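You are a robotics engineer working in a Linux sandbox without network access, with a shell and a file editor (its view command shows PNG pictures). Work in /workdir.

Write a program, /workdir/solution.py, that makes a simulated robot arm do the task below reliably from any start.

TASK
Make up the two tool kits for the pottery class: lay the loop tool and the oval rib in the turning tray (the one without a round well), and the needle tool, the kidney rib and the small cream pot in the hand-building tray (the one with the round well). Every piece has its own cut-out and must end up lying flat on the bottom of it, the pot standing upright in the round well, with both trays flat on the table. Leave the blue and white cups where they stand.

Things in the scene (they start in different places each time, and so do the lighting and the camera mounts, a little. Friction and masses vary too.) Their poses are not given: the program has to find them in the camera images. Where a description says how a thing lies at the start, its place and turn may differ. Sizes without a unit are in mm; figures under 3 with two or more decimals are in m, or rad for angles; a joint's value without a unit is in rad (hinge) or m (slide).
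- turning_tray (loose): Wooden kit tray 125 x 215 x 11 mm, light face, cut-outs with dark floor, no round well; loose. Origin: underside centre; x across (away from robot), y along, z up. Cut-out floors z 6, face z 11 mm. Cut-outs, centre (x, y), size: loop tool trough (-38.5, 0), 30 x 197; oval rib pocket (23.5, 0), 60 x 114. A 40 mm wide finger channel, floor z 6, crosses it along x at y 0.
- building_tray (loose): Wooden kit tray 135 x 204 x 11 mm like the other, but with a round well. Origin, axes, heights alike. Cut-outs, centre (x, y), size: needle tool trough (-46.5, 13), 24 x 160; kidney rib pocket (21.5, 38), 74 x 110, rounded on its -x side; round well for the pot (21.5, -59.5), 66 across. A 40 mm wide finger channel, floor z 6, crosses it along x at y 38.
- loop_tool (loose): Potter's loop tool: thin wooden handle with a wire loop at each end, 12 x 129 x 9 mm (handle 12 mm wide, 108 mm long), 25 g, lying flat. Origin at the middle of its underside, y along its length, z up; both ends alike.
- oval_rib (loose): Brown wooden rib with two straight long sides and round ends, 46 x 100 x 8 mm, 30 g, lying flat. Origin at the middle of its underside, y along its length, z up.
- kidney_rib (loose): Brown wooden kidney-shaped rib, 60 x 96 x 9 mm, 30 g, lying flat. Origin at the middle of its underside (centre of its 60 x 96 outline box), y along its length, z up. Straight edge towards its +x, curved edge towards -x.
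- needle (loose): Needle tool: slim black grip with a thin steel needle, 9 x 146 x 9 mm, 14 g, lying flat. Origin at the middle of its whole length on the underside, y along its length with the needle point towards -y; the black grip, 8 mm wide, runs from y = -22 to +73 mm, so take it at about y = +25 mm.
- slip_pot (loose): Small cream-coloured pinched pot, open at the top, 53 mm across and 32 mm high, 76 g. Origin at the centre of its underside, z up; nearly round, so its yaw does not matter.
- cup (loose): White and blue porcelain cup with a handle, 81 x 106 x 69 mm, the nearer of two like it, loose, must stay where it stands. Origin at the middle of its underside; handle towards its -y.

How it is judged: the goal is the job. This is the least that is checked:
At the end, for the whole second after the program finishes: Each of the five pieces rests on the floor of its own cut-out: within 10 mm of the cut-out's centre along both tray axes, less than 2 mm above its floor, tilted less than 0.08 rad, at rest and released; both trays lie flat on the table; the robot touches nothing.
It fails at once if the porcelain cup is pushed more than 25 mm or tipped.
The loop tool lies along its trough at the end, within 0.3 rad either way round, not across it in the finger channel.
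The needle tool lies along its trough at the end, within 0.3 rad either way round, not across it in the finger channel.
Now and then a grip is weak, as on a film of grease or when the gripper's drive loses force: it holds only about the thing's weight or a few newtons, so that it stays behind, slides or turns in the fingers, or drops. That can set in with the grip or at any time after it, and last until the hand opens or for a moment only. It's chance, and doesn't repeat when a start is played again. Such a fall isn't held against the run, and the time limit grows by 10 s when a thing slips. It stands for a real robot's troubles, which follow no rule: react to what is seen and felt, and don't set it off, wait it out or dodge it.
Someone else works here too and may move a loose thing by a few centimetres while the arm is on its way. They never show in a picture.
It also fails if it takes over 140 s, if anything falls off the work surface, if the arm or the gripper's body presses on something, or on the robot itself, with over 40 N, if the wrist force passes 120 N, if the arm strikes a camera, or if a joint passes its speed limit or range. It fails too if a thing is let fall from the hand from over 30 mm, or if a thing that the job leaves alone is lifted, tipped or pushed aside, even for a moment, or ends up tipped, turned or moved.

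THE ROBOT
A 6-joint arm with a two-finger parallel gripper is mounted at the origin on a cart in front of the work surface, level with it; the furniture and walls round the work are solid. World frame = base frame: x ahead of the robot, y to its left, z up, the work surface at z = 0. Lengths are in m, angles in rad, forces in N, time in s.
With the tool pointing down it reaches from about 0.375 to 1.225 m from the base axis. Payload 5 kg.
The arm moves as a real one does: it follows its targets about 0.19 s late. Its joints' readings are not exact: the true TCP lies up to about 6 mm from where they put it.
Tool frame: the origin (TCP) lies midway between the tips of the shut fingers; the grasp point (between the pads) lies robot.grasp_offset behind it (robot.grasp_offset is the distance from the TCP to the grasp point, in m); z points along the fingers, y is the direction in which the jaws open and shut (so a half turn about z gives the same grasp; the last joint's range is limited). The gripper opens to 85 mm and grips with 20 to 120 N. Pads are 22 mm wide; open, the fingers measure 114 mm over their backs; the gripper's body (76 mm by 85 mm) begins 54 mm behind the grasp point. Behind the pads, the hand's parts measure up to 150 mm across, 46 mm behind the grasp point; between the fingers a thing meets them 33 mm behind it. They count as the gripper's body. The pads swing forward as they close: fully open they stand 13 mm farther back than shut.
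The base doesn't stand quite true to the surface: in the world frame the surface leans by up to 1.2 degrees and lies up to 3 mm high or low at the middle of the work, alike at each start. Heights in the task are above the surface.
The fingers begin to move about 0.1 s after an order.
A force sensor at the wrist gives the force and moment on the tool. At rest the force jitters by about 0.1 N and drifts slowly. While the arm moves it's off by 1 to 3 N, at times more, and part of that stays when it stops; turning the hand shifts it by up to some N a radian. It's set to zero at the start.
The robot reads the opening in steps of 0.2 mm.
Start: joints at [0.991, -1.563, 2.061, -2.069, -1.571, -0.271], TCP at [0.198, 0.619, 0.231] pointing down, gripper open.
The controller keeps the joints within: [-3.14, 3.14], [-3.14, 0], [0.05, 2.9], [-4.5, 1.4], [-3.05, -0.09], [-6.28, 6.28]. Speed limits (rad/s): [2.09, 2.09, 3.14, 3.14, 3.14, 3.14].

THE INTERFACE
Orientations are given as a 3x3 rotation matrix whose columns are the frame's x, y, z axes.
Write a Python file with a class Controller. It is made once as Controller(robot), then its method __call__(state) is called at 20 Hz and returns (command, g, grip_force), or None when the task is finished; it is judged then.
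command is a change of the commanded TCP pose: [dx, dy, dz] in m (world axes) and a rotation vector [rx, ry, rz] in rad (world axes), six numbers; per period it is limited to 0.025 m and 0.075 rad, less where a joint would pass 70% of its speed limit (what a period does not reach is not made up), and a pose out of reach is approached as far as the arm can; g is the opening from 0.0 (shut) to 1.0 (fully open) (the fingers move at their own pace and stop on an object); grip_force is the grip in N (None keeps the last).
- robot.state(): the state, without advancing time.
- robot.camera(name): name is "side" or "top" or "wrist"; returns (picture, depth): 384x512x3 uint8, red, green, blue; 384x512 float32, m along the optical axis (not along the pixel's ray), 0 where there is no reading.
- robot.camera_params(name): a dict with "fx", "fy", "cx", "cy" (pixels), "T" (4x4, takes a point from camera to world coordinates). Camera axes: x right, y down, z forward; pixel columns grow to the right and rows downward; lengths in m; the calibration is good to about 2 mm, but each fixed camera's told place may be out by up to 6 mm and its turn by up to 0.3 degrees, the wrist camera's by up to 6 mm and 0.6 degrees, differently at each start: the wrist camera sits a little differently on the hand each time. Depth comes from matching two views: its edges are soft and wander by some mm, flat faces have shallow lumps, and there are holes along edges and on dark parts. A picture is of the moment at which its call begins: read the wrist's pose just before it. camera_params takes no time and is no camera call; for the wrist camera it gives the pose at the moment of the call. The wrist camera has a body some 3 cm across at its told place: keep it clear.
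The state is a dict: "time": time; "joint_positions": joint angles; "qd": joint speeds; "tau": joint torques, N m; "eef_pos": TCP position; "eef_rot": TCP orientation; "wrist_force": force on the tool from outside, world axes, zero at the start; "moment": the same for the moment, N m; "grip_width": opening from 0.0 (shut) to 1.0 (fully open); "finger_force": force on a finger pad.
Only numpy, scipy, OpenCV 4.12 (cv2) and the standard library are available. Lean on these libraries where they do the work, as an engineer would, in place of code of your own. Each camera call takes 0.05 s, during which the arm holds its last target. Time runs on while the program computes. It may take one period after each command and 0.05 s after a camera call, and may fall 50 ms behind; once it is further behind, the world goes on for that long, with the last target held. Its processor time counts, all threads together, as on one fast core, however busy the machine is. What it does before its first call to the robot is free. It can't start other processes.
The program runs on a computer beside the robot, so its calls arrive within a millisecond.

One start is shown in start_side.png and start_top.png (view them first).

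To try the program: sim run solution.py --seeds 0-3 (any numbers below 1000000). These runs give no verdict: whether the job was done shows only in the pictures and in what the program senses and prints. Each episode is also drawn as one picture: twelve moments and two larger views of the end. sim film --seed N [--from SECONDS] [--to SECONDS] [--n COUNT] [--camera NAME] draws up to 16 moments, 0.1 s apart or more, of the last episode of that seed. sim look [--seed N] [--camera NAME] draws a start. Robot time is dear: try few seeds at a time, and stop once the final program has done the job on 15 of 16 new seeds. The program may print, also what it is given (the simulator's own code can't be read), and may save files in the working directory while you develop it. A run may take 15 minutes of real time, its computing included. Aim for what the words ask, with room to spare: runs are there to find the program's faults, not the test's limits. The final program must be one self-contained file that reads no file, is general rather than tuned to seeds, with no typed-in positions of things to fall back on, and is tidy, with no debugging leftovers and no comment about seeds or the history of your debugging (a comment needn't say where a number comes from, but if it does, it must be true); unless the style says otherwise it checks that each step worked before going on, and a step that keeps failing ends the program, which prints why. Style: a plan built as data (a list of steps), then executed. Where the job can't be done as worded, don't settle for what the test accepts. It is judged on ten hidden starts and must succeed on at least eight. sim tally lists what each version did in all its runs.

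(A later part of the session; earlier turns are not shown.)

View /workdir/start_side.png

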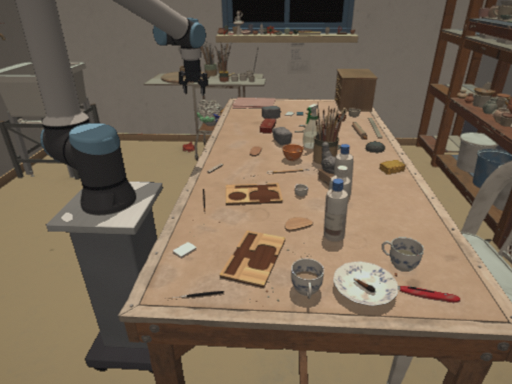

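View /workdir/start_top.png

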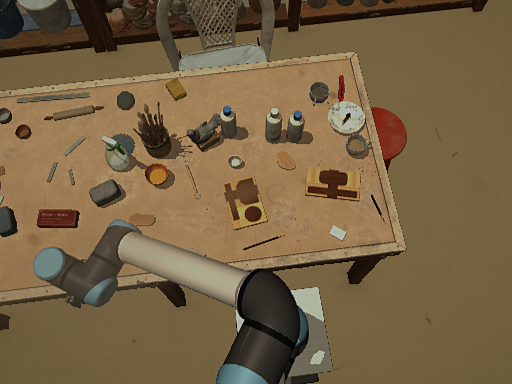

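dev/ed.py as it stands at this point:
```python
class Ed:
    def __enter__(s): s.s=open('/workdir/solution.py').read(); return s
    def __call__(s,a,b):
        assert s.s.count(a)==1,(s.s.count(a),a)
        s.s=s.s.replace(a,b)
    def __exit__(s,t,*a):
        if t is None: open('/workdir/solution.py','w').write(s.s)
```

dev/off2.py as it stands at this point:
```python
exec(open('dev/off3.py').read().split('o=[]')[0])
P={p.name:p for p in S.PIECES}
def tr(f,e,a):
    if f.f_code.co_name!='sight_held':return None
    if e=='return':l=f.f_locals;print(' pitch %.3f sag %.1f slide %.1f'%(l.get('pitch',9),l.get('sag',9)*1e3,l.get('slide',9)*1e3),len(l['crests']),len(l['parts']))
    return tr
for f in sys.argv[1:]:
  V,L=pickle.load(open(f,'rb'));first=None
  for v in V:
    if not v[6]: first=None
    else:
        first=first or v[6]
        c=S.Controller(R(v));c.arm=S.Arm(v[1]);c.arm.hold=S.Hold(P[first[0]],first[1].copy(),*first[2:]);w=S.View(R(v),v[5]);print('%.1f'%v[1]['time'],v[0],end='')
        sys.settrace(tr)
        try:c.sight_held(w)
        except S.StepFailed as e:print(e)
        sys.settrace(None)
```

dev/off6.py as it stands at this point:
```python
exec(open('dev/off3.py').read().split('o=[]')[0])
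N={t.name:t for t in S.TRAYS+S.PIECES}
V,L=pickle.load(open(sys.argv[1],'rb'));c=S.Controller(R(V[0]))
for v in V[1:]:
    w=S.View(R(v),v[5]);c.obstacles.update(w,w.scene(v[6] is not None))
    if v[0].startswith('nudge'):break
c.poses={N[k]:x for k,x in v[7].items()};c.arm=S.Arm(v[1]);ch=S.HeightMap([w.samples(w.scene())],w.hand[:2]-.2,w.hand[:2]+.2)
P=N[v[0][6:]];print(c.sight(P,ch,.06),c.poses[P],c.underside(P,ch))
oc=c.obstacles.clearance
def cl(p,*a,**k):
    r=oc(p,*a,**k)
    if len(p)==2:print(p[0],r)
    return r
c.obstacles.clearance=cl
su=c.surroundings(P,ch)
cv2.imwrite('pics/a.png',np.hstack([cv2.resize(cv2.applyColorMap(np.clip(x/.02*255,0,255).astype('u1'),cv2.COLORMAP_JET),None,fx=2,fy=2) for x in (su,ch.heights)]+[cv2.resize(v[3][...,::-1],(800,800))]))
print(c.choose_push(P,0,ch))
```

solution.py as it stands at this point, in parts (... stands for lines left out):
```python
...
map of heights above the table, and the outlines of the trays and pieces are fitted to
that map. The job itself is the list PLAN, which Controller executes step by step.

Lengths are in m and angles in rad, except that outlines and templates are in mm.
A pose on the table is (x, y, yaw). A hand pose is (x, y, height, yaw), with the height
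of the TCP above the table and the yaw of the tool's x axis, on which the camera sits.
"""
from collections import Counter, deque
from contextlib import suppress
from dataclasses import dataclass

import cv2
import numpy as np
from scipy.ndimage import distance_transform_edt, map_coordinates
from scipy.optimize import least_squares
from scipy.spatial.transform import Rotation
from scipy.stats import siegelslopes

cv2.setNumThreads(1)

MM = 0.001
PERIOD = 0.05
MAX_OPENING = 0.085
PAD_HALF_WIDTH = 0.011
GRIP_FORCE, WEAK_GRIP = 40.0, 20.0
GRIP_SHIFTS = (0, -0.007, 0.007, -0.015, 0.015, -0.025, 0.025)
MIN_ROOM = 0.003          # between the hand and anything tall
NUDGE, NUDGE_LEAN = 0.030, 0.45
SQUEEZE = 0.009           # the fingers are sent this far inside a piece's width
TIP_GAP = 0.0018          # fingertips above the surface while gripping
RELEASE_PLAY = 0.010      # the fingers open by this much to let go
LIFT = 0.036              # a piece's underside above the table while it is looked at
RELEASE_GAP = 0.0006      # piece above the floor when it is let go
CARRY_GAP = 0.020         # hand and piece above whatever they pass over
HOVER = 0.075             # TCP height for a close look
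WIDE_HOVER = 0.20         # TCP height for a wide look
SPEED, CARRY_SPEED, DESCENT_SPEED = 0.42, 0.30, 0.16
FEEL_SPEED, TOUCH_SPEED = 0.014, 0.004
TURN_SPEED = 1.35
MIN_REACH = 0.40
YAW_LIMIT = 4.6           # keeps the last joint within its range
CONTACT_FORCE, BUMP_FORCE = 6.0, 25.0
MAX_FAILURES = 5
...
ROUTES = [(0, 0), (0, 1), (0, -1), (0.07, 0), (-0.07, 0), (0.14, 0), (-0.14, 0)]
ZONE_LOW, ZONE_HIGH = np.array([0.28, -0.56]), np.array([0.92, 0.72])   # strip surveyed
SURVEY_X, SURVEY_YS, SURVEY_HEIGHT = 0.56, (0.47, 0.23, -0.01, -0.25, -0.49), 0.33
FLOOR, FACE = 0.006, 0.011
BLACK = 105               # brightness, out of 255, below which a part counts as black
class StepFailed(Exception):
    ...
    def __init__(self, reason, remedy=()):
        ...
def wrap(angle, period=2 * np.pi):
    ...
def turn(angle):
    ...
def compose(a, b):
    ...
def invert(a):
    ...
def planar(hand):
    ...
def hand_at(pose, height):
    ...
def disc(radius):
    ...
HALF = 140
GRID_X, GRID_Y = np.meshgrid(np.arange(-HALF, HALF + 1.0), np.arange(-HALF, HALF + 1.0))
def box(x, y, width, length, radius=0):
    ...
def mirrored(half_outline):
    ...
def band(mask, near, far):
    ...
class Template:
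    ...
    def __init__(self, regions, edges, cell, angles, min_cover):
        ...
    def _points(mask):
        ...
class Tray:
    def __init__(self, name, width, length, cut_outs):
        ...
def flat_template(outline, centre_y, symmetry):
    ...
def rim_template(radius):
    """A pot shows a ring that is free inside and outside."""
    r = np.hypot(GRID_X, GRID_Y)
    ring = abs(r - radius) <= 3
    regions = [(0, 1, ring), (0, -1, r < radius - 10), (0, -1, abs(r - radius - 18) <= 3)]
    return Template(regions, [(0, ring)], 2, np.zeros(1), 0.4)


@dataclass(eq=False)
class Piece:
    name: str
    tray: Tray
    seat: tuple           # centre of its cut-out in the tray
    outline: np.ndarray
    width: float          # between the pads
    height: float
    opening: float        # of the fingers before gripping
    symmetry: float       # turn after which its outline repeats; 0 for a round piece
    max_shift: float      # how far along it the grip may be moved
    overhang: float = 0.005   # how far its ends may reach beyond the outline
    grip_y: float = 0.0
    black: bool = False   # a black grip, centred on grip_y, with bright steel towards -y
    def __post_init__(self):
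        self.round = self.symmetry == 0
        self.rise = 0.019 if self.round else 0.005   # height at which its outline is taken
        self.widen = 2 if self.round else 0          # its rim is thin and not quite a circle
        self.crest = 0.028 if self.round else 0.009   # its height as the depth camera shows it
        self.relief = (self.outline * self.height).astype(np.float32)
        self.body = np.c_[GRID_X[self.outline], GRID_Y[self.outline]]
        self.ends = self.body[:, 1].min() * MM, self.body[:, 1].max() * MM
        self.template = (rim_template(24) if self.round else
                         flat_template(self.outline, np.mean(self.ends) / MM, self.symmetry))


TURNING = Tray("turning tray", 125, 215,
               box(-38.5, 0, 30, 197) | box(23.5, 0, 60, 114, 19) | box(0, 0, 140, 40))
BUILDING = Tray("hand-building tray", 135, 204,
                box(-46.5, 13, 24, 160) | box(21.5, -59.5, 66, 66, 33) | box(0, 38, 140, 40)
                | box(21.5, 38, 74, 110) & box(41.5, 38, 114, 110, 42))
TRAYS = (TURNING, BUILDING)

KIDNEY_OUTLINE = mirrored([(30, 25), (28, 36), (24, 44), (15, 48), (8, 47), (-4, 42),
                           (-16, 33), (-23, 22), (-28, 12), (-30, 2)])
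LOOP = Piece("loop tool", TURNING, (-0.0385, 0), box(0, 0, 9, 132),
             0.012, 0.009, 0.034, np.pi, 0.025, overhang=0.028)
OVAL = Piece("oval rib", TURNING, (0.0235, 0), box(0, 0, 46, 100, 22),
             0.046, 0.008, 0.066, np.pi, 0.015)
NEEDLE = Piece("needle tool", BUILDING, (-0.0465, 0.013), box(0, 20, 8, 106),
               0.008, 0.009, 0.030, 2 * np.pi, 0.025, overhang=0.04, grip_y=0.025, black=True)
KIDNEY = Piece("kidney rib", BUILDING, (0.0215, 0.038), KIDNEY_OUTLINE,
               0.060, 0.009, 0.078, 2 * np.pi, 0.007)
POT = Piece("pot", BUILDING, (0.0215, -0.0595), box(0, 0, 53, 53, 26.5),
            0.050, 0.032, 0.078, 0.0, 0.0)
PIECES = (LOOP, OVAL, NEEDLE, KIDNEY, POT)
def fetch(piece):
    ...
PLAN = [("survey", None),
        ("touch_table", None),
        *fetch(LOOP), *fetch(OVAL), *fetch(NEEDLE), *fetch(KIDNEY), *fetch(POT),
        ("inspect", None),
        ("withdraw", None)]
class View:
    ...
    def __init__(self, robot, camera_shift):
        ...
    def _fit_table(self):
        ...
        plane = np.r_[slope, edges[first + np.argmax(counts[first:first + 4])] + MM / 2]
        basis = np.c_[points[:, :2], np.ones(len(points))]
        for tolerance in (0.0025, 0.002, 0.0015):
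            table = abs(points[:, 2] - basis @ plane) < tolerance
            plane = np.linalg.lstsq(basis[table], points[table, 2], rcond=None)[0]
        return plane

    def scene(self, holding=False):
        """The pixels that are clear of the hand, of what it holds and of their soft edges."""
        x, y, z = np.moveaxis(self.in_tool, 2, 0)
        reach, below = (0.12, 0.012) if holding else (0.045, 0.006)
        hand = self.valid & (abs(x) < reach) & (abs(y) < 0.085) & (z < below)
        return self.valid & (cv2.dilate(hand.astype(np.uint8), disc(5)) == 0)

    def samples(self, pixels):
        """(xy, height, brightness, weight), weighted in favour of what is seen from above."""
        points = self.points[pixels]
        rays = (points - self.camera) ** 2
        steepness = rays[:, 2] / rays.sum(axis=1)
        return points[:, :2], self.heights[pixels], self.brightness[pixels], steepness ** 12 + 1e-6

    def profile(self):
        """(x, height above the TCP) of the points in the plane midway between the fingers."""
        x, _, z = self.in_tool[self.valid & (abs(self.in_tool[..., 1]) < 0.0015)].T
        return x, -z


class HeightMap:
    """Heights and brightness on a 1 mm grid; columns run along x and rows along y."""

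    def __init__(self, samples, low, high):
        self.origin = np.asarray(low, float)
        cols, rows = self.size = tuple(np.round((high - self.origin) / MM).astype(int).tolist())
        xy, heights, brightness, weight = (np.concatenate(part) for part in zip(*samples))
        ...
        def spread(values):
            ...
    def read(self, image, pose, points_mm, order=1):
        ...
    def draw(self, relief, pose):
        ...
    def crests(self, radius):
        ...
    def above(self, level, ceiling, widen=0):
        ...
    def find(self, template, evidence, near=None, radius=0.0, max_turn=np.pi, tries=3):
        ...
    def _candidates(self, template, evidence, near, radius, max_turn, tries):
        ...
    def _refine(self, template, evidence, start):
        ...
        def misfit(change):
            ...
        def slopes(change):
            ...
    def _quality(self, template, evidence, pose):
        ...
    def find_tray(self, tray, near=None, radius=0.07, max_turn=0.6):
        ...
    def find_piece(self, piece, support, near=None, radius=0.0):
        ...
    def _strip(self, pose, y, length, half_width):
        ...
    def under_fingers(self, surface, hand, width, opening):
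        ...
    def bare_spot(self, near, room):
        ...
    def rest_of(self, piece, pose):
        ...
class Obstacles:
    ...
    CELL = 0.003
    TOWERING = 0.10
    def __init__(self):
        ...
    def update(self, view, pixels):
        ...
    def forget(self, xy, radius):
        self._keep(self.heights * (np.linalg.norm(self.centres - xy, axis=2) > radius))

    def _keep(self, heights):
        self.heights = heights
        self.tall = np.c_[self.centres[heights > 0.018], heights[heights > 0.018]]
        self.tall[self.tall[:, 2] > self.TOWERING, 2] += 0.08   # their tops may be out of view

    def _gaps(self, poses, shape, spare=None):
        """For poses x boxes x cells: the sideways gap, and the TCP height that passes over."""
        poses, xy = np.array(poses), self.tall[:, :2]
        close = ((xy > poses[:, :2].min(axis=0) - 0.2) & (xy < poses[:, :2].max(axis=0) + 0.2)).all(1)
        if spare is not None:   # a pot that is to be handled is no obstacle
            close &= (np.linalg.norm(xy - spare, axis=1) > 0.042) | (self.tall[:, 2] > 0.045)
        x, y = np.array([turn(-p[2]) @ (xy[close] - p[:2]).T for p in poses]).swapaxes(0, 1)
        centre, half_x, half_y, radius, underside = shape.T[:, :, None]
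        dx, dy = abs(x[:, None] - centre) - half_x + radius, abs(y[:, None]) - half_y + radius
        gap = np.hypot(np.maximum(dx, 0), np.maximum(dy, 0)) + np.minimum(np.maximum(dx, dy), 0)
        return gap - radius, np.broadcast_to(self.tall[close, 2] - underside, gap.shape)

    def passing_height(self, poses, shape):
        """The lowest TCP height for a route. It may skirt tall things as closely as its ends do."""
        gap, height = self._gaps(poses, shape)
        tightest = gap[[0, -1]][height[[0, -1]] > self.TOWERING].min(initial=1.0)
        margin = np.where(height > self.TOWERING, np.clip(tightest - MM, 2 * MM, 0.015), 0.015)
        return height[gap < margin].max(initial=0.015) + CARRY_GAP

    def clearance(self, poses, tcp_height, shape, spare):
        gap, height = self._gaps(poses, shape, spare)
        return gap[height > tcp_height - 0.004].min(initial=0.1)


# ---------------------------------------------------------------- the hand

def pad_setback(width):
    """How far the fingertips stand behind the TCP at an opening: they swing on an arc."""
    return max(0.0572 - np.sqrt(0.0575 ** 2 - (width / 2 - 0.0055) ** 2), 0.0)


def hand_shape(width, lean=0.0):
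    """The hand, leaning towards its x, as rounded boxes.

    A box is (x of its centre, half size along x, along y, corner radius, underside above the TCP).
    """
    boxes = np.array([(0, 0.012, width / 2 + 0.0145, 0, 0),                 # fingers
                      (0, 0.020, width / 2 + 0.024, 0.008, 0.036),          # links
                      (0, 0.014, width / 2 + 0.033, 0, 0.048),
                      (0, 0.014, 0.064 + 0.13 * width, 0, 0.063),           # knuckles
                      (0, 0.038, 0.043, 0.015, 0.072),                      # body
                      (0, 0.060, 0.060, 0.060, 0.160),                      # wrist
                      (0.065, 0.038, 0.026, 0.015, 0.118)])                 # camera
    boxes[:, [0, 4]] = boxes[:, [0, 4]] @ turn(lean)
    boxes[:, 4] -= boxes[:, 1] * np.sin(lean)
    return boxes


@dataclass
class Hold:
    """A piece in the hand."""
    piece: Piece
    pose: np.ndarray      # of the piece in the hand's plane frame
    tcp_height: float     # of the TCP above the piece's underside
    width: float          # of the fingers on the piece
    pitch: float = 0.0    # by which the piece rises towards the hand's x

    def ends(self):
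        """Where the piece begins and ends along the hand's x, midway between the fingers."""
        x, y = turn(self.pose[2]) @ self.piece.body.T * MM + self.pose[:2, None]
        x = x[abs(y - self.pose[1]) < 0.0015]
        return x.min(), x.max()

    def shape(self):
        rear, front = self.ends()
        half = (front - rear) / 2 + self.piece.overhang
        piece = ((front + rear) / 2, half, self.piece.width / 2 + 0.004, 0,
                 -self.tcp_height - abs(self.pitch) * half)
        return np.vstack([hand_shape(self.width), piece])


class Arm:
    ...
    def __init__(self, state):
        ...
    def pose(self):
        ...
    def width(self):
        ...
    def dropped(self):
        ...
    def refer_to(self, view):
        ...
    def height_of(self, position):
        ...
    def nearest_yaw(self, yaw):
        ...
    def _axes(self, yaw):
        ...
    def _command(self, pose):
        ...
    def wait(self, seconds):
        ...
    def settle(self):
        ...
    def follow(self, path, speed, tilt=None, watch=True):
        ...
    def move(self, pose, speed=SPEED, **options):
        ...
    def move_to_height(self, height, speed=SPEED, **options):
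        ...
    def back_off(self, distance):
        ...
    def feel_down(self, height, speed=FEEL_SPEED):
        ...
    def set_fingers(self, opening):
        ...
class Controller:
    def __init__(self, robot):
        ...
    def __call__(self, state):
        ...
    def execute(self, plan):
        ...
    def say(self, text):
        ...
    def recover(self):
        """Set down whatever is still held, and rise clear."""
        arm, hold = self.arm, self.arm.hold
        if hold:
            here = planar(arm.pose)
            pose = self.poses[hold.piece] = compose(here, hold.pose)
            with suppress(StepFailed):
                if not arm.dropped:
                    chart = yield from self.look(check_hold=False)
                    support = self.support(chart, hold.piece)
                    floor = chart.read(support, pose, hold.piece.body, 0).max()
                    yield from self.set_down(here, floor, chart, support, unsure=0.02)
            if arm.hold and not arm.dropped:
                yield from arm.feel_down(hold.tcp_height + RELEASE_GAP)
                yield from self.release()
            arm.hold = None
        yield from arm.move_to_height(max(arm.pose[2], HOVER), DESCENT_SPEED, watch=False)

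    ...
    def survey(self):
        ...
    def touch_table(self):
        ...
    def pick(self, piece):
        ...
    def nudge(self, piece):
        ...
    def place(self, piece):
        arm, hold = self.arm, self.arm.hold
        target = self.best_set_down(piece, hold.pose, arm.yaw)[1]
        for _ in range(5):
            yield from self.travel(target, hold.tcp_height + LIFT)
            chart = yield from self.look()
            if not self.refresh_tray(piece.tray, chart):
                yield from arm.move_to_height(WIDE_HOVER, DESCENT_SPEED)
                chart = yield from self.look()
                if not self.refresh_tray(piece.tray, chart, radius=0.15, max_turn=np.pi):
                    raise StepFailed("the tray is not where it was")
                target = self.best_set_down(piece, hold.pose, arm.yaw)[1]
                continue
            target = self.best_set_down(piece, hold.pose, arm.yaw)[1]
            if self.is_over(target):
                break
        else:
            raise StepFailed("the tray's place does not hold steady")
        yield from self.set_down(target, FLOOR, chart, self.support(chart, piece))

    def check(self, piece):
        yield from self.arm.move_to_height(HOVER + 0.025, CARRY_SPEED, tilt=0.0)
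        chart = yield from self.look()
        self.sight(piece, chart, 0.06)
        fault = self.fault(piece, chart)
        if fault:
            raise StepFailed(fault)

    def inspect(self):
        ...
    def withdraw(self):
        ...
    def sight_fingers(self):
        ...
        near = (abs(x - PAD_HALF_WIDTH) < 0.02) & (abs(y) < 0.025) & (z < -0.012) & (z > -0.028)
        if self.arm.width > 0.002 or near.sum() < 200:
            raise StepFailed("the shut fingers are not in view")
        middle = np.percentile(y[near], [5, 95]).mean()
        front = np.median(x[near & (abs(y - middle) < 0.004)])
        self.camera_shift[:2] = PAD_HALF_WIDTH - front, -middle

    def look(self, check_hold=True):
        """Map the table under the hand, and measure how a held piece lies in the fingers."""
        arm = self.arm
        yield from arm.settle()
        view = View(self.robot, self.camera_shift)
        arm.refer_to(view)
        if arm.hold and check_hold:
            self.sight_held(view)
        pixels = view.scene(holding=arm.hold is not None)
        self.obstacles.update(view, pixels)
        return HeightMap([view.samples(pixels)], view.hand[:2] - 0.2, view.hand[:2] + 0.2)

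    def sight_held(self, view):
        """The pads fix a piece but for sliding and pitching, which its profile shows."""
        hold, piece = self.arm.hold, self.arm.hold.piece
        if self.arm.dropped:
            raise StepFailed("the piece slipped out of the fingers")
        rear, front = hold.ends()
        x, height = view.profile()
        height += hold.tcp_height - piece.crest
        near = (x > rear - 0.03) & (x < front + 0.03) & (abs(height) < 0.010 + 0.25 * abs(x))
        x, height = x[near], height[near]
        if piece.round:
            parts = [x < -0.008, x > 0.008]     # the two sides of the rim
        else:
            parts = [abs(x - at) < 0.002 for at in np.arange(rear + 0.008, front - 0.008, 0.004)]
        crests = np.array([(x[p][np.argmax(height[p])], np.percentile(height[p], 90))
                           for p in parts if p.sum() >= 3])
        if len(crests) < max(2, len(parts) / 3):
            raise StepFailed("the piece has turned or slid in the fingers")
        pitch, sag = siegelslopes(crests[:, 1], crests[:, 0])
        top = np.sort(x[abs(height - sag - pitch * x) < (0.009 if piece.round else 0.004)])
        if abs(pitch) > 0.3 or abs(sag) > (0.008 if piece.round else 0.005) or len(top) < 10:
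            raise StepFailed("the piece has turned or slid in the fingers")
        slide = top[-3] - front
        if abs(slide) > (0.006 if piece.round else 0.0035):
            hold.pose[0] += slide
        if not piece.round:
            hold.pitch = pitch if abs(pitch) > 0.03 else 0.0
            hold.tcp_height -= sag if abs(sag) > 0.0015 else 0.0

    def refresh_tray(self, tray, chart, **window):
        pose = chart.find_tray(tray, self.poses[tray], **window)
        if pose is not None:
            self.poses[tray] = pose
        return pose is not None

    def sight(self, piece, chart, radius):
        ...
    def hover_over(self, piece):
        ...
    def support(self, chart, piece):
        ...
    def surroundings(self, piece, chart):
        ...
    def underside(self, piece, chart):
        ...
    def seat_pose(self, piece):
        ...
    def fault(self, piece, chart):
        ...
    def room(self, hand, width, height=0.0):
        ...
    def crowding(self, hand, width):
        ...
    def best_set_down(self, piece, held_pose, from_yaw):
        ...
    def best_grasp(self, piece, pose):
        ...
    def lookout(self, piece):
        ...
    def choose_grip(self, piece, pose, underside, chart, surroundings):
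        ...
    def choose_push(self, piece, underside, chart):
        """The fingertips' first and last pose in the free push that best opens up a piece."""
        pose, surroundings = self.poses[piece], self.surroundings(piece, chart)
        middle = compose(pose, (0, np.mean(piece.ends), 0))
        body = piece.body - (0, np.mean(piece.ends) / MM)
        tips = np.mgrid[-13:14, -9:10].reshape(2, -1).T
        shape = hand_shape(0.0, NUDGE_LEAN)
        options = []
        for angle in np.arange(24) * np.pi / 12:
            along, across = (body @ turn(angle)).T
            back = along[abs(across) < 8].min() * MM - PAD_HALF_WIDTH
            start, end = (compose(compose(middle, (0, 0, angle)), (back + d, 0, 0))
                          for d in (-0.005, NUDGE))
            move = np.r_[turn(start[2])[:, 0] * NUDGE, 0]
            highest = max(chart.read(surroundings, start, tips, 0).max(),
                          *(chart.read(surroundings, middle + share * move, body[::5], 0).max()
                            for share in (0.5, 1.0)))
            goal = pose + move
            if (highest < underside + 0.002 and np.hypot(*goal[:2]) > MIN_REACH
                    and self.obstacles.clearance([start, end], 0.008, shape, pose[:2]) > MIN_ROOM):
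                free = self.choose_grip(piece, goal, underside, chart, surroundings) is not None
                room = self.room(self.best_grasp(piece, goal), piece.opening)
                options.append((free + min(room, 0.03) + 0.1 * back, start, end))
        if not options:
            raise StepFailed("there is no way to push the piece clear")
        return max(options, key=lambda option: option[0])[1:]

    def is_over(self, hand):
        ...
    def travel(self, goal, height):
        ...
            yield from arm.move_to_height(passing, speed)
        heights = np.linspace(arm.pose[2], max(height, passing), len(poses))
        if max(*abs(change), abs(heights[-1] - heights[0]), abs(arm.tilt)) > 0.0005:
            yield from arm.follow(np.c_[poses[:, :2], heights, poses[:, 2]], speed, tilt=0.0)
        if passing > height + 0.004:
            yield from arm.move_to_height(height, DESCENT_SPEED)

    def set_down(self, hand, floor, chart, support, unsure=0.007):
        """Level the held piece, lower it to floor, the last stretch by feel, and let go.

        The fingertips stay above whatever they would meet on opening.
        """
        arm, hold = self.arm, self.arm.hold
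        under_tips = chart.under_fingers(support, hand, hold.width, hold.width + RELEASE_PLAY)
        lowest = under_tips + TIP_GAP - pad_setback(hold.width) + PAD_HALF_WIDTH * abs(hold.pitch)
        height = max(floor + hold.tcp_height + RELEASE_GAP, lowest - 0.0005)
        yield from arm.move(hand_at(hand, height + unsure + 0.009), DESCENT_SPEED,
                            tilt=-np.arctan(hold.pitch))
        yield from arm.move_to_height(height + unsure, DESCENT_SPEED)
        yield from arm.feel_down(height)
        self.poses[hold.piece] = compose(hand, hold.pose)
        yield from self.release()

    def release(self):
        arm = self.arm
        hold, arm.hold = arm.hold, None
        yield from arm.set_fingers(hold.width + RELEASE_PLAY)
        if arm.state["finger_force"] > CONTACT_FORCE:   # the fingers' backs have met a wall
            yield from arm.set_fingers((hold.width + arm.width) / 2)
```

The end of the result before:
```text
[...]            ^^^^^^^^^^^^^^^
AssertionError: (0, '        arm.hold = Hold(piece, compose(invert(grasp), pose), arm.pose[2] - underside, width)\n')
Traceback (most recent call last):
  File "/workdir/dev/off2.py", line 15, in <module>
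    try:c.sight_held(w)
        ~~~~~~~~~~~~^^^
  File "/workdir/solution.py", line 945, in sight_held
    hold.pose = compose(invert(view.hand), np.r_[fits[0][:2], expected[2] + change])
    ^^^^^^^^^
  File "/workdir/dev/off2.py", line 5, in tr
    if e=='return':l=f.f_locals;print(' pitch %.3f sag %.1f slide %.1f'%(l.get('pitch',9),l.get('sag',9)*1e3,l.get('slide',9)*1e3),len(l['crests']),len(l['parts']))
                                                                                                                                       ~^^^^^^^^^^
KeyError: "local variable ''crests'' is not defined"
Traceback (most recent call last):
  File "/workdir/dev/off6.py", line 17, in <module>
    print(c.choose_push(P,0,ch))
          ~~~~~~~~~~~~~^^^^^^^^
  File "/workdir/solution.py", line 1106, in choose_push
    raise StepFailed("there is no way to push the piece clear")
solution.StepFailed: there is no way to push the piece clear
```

```bash
cd /workdir/dev; cat > edit2.py <<'E'
from ed import Ed
with Ed() as r:
    def cut(a,b,new):
        s=r.s;assert s.count(a)==1,a;i=s.index(a);j=s.index(b,i);r.s=s[:i]+new+s[j:]
    r('from scipy.spatial.distance import cdist\n','')
    r('from scipy.spatial.transform import Rotation\n','from scipy.spatial.transform import Rotation\nfrom scipy.stats import siegelslopes\n')
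    cut('    def without(self','class HeightMap','''    def scene(self, holding=False):
        """The pixels that are clear of the hand, of what it holds and of their soft edges."""
        x, y, z = np.moveaxis(self.in_tool, 2, 0)
        reach, below = (0.12, 0.012) if holding else (0.045, 0.006)
        hand = self.valid & (abs(x) < reach) & (abs(y) < 0.085) & (z < below)
        return self.valid & (cv2.dilate(hand.astype(np.uint8), disc(5)) == 0)

    def samples(self, pixels):
        """(xy, height, brightness, weight), weighted in favour of what is seen from above."""
        points = self.points[pixels]
        rays = (points - self.camera) ** 2
        steepness = rays[:, 2] / rays.sum(axis=1)
        return points[:, :2], self.heights[pixels], self.brightness[pixels], steepness ** 12 + 1e-6

    def profile(self):
        """(x, height above the TCP) of the points in the plane midway between the fingers."""
        x, _, z = self.in_tool[self.valid & (abs(self.in_tool[..., 1]) < 0.0015)].T
        return x, -z


''')
    r("        self.tcp_z = tcp[2]\n","")
    cut('    def _gaps(self','# ---------------------------------------------------------------- the hand','''    def _gaps(self, poses, shape, spare=None):
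        """For poses x boxes x cells: the sideways gap, and the TCP height that passes over."""
        poses, xy = np.array(poses), self.tall[:, :2]
        close = ((xy > poses[:, :2].min(axis=0) - 0.2) & (xy < poses[:, :2].max(axis=0) + 0.2)).all(1)
        if spare is not None:   # a pot that is to be handled is no obstacle
            close &= (np.linalg.norm(xy - spare, axis=1) > 0.042) | (self.tall[:, 2] > 0.045)
        x, y = np.array([turn(-p[2]) @ (xy[close] - p[:2]).T for p in poses]).swapaxes(0, 1)
        centre, half_x, half_y, radius, underside = shape.T[:, :, None]
        dx, dy = abs(x[:, None] - centre) - half_x + radius, abs(y[:, None]) - half_y + radius
        gap = np.hypot(np.maximum(dx, 0), np.maximum(dy, 0)) + np.minimum(np.maximum(dx, dy), 0)
        return gap - radius, np.broadcast_to(self.tall[close, 2] - underside, gap.shape)

    def passing_height(self, poses, shape):
        """The lowest TCP height for a route. It may skirt tall things as closely as its ends do."""
        gap, height = self._gaps(poses, shape)
        tightest = gap[[0, -1]][height[[0, -1]] > self.TOWERING].min(initial=1.0)
        margin = np.where(height > self.TOWERING, np.clip(tightest - MM, 2 * MM, 0.015), 0.015)
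        return height[gap < margin].max(initial=0.015) + CARRY_GAP

    def clearance(self, poses, tcp_height, shape, spare):
        gap, height = self._gaps(poses, shape, spare)
        return gap[height > tcp_height - 0.004].min(initial=0.1)


''')
    cut('def hand_shape','@dataclass\nclass Hold','''def hand_shape(width, lean=0.0):
    """The hand, leaning towards its x, as rounded boxes.

    A box is (x of its centre, half size along x, along y, corner radius, underside above the TCP).
    """
    boxes = np.array([(0, 0.012, width / 2 + 0.0145, 0, 0),                 # fingers
                      (0, 0.020, width / 2 + 0.024, 0.008, 0.036),          # links
                      (0, 0.014, width / 2 + 0.033, 0, 0.048),
                      (0, 0.014, 0.064 + 0.13 * width, 0, 0.063),           # knuckles
                      (0, 0.038, 0.043, 0.015, 0.072),                      # body
                      (0, 0.060, 0.060, 0.060, 0.160),                      # wrist
                      (0.065, 0.038, 0.026, 0.015, 0.118)])                 # camera
    boxes[:, [0, 4]] = boxes[:, [0, 4]] @ turn(lean)
    boxes[:, 4] -= boxes[:, 1] * np.sin(lean)
    return boxes


''')
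    cut('    width: float          # of the fingers on','class Arm','''    width: float          # of the fingers on the piece
    pitch: float = 0.0    # by which the piece rises towards the hand's x

    def ends(self):
        """Where the piece begins and ends along the hand's x, midway between the fingers."""
        x, y = turn(self.pose[2]) @ self.piece.body.T * MM + self.pose[:2, None]
        x = x[abs(y - self.pose[1]) < 0.0015]
        return x.min(), x.max()

    def shape(self):
        rear, front = self.ends()
        half = (front - rear) / 2 + self.piece.overhang
        piece = ((front + rear) / 2, half, self.piece.width / 2 + 0.004, 0,
                 -self.tcp_height - abs(self.pitch) * half)
        return np.vstack([hand_shape(self.width), piece])


''')
    r('''    grip_y: float = 0.0
''','''    overhang: float = 0.005   # how far its ends may reach beyond the outline
    grip_y: float = 0.0
''')
    r('np.pi, 0.025)\nOVAL','np.pi, 0.025, overhang=0.028)\nOVAL')
    r('0.025, grip_y','0.025, overhang=0.04, grip_y')
    r('''        ys = GRID_Y[self.outline] * MM
        self.ends = ys.min(), ys.max()
''','''        self.body = np.c_[GRID_X[self.outline], GRID_Y[self.outline]]
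        self.ends = self.body[:, 1].min() * MM, self.body[:, 1].max() * MM
''')
    r('''np.c_[GRID_X[piece.outline], GRID_Y[piece.outline] - np.mean(piece.ends) / MM]''','''piece.body - (0, np.mean(piece.ends) / MM)''')
    r("MIN_ROOM = 0.004 ","MIN_ROOM = 0.003 ")
    cut('    def look(self)','    def refresh_tray','''    def look(self, check_hold=True):
        """Map the table under the hand, and measure how a held piece lies in the fingers."""
        arm = self.arm
        yield from arm.settle()
        view = View(self.robot, self.camera_shift)
        arm.refer_to(view)
        if arm.hold and check_hold:
            self.sight_held(view)
        pixels = view.scene(holding=arm.hold is not None)
        self.obstacles.update(view, pixels)
        return HeightMap([view.samples(pixels)], view.hand[:2] - 0.2, view.hand[:2] + 0.2)

    def sight_held(self, view):
        """The pads fix a piece but for sliding and pitching, which its profile shows."""
        hold, piece = self.arm.hold, self.arm.hold.piece
        if self.arm.dropped:
            raise StepFailed("the piece slipped out of the fingers")
        rear, front = hold.ends()
        x, height = view.profile()
        height += hold.tcp_height - piece.crest
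        near = (x > rear - 0.03) & (x < front + 0.03) & (abs(height) < 0.010 + 0.25 * abs(x))
        x, height = x[near], height[near]
        if piece.round:
            parts = [x < -0.008, x > 0.008]     # the two sides of the rim
        else:
            parts = [abs(x - at) < 0.002 for at in np.arange(rear + 0.008, front - 0.008, 0.004)]
        crests = np.array([(x[p][np.argmax(height[p])], np.percentile(height[p], 90))
                           for p in parts if p.sum() >= 3])
        if len(crests) < max(2, len(parts) / 3):
            raise StepFailed("the piece has turned or slid in the fingers")
        pitch, sag = siegelslopes(crests[:, 1], crests[:, 0])
        top = np.sort(x[abs(height - sag - pitch * x) < (0.009 if piece.round else 0.004)])
        if abs(pitch) > 0.3 or abs(sag) > (0.008 if piece.round else 0.005) or len(top) < 10:
            raise StepFailed("the piece has turned or slid in the fingers")
        slide = top[-3] - front
        if abs(slide) > (0.006 if piece.round else 0.0035):
            hold.pose[0] += slide
        if not piece.round:
            hold.pitch = pitch if abs(pitch) > 0.03 else 0.0
            hold.tcp_height -= sag if abs(sag) > 0.0015 else 0.0

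''')
    cut('        under_tips = chart.under_fingers','    def check','''        yield from self.set_down(target, FLOOR, chart, self.support(chart, piece))

''')
    r('''        yield from self.arm.move_to_height(HOVER + 0.025, CARRY_SPEED)
''','''        yield from self.arm.move_to_height(HOVER + 0.025, CARRY_SPEED, tilt=0.0)
''')
    cut('        if hold:\n            self.poses[hold','        yield from arm.move_to_height(max(arm.pose[2], HOVER)','''        if hold:
            here = planar(arm.pose)
            pose = self.poses[hold.piece] = compose(here, hold.pose)
            with suppress(StepFailed):
                if not arm.dropped:
                    chart = yield from self.look(check_hold=False)
                    support = self.support(chart, hold.piece)
                    floor = chart.read(support, pose, hold.piece.body, 0).max()
                    yield from self.set_down(here, floor, chart, support, unsure=0.02)
            if arm.hold and not arm.dropped:
                yield from arm.feel_down(hold.tcp_height + RELEASE_GAP)
                yield from self.release()
            arm.hold = None
''')
    r('from collections import Counter, deque\n','from collections import Counter, deque\nfrom contextlib import suppress\n')
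    r.s=r.s[:r.s.index('    def release(self)')]+'''    def set_down(self, hand, floor, chart, support, unsure=0.007):
        """Level the held piece, lower it to floor, the last stretch by feel, and let go.

        The fingertips stay above whatever they would meet on opening.
        """
        arm, hold = self.arm, self.arm.hold
        under_tips = chart.under_fingers(support, hand, hold.width, hold.width + RELEASE_PLAY)
        lowest = under_tips + TIP_GAP - pad_setback(hold.width) + PAD_HALF_WIDTH * abs(hold.pitch)
        height = max(floor + hold.tcp_height + RELEASE_GAP, lowest - 0.0005)
        yield from arm.move(hand_at(hand, height + unsure + 0.009), DESCENT_SPEED,
                            tilt=-np.arctan(hold.pitch))
        yield from arm.move_to_height(height + unsure, DESCENT_SPEED)
        yield from arm.feel_down(height)
        self.poses[hold.piece] = compose(hand, hold.pose)
        yield from self.release()

    def release(self):
        arm = self.arm
        hold, arm.hold = arm.hold, None
        yield from arm.set_fingers(hold.width + RELEASE_PLAY)
        if arm.state["finger_force"] > CONTACT_FORCE:   # the fingers' backs have met a wall
            yield from arm.set_fingers((hold.width + arm.width) / 2)
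'''
E
python3 edit2.py && cd .. && python3 dev/off2.py dev/data/run_* dev/old/* | sort -k3,3 -s;  python3 dev/off6.py dev/data/run_160770.pkl
```

```text
45.5 pick kidney rib pitch -0.002 sag 0.4 slide 0.9 18 18
47.5 place kidney rib pitch -0.002 sag 0.4 slide 0.7 18 18
50.6 pick kidney rib pitch 0.001 sag 0.6 slide 24.9 18 18
54.0 place kidney rib pitch 0.001 sag 0.6 slide 0.8 18 18
52.8 pick kidney rib pitch 0.002 sag 0.5 slide 24.8 18 18
56.2 place kidney rib pitch 0.004 sag 0.6 slide 1.0 18 18
19.8 pick loop tool pitch 0.002 sag -0.1 slide 25.0 29 29
21.0 place loop tool pitch 0.003 sag 0.1 slide 25.1 29 29
18.6 pick loop tool pitch 0.004 sag 0.4 slide 25.3 29 29
20.3 place loop tool pitch 0.004 sag 0.4 slide 25.2 29 29
18.0 pick loop tool pitch 0.001 sag 0.4 slide 27.1 29 29
19.5 place loop tool pitch -0.000 sag 0.4 slide 26.7 29 29
19.9 pick loop tool pitch 0.004 sag 0.3 slide 26.4 29 29
21.5 place loop tool pitch 0.002 sag 0.3 slide 26.1 29 29
24.4 pick loop tool pitch 0.005 sag 0.3 slide 26.7 29 29
26.0 place loop tool pitch 0.003 sag 0.2 slide 26.8 29 29
39.3 pick needle tool pitch 0.001 sag 0.1 slide 1.4 23 23
41.9 place needle tool pitch -0.006 sag 0.2 slide -0.1 23 23
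36.1 pick needle tool pitch 0.010 sag 0.3 slide 0.2 23 23
37.9 place needle tool pitch 0.009 sag 0.4 slide -0.1 23 23
36.7 pick needle tool pitch -0.002 sag 0.5 slide 0.9 21 23
40.0 place needle tool pitch -0.014 sag 0.3 slide 1.5 21 23
40.8 place needle tool pitch 0.002 sag 0.7 slide 0.7 21 23
49.8 pick needle tool pitch 0.078 sag -1.3 slide -0.8 23 23
57.0 pick needle tool pitch 0.068 sag -1.0 slide -0.6 23 23
64.2 pick needle tool pitch 0.075 sag -1.3 slide -0.4 23 23
71.4 pick needle tool pitch 0.073 sag -1.4 slide -0.6 23 23
40.7 pick needle tool pitch 0.006 sag 0.3 slide 0.4 23 23
42.8 place needle tool pitch 0.000 sag 0.3 slide -0.1 23 23
42.6 pick needle tool pitch -0.004 sag 0.5 slide 0.1 23 23
44.9 place needle tool pitch -0.002 sag 0.5 slide 0.2 23 23
28.6 pick oval rib pitch 0.001 sag 0.2 slide 0.6 21 21
32.2 place oval rib pitch 0.001 sag 0.2 slide 0.8 21 21
27.1 pick oval rib pitch 0.005 sag 0.2 slide 0.7 21 21
28.2 place oval rib pitch 0.002 sag 0.2 slide 0.8 21 21
26.9 pick oval rib pitch 0.002 sag 0.3 slide 2.0 21 21
29.1 place oval rib pitch -0.002 sag 0.2 slide 2.0 21 21
31.7 pick oval rib pitch 0.003 sag 0.2 slide 1.7 21 21
33.2 place oval rib pitch 0.003 sag 0.3 slide 1.5 21 21
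32.9 pick oval rib pitch 0.004 sag 0.3 slide 1.9 21 21
34.4 place oval rib pitch 0.004 sag 0.3 slide 1.9 21 21
55.2 pick pot pitch -0.017 sag -0.8 slide 2.8 2 2
58.0 place pot pitch -0.014 sag -0.8 slide 2.8 2 2
66.8 pick pot pitch 0.045 sag 0.4 slide 3.3 2 2
68.8 place pot pitch 0.045 sag 0.4 slide 3.2 2 2
63.9 pick pot pitch 0.043 sag -0.3 slide 2.0 2 2
65.6 place pot pitch 0.045 sag -0.2 slide 2.1 2 2
True [ 0.705 -0.137  3.364] 0.0
[ 0.749 -0.127  3.364] -0.003494794298287078
[ 0.746 -0.116  3.626] -0.0030176060693153806
[ 0.739 -0.105  3.888] -0.009442284677950332
[ 0.731 -0.095  4.15 ] -0.008722841148481368
[ 0.72  -0.086  4.411] -0.005860970701388253
[ 0.707 -0.08   4.673] -0.006580594548246478
[ 0.691 -0.076  4.935] -0.015126702588330827
[ 0.674 -0.078  5.197] -0.023791638877106162
[ 0.66  -0.089  5.459] -0.03218846956021236
[ 0.652 -0.104  5.72 ] -0.04211245429547117
[ 0.66  -0.147  6.506] -0.0389106960457939
[ 0.661 -0.16   6.768] -0.032764915961997175
[ 0.664 -0.174  7.029] -0.025325024858290315
[ 0.672 -0.19   7.291] -0.012605034360677399
[ 0.685 -0.2    7.553] -0.005860970701388295
[ 0.702 -0.204  7.815] -0.008638127931102128
[ 0.718 -0.199  8.077] -0.012971668661695504
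[ 0.731 -0.188  8.338] -0.00874345359058222
[ 0.741 -0.176  8.6  ] -0.009043201882599342
[ 0.751 -0.139  9.386] -0.0009911652706731337
Traceback (most recent call last):
  File "/workdir/dev/off6.py", line 17, in <module>
    print(c.choose_push(P,0,ch))
          ~~~~~~~~~~~~~^^^^^^^^
  File "/workdir/solution.py", line 1120, in choose_push
    raise StepFailed("there is no way to push the piece clear")
solution.StepFailed: there is no way to push the piece clear
```

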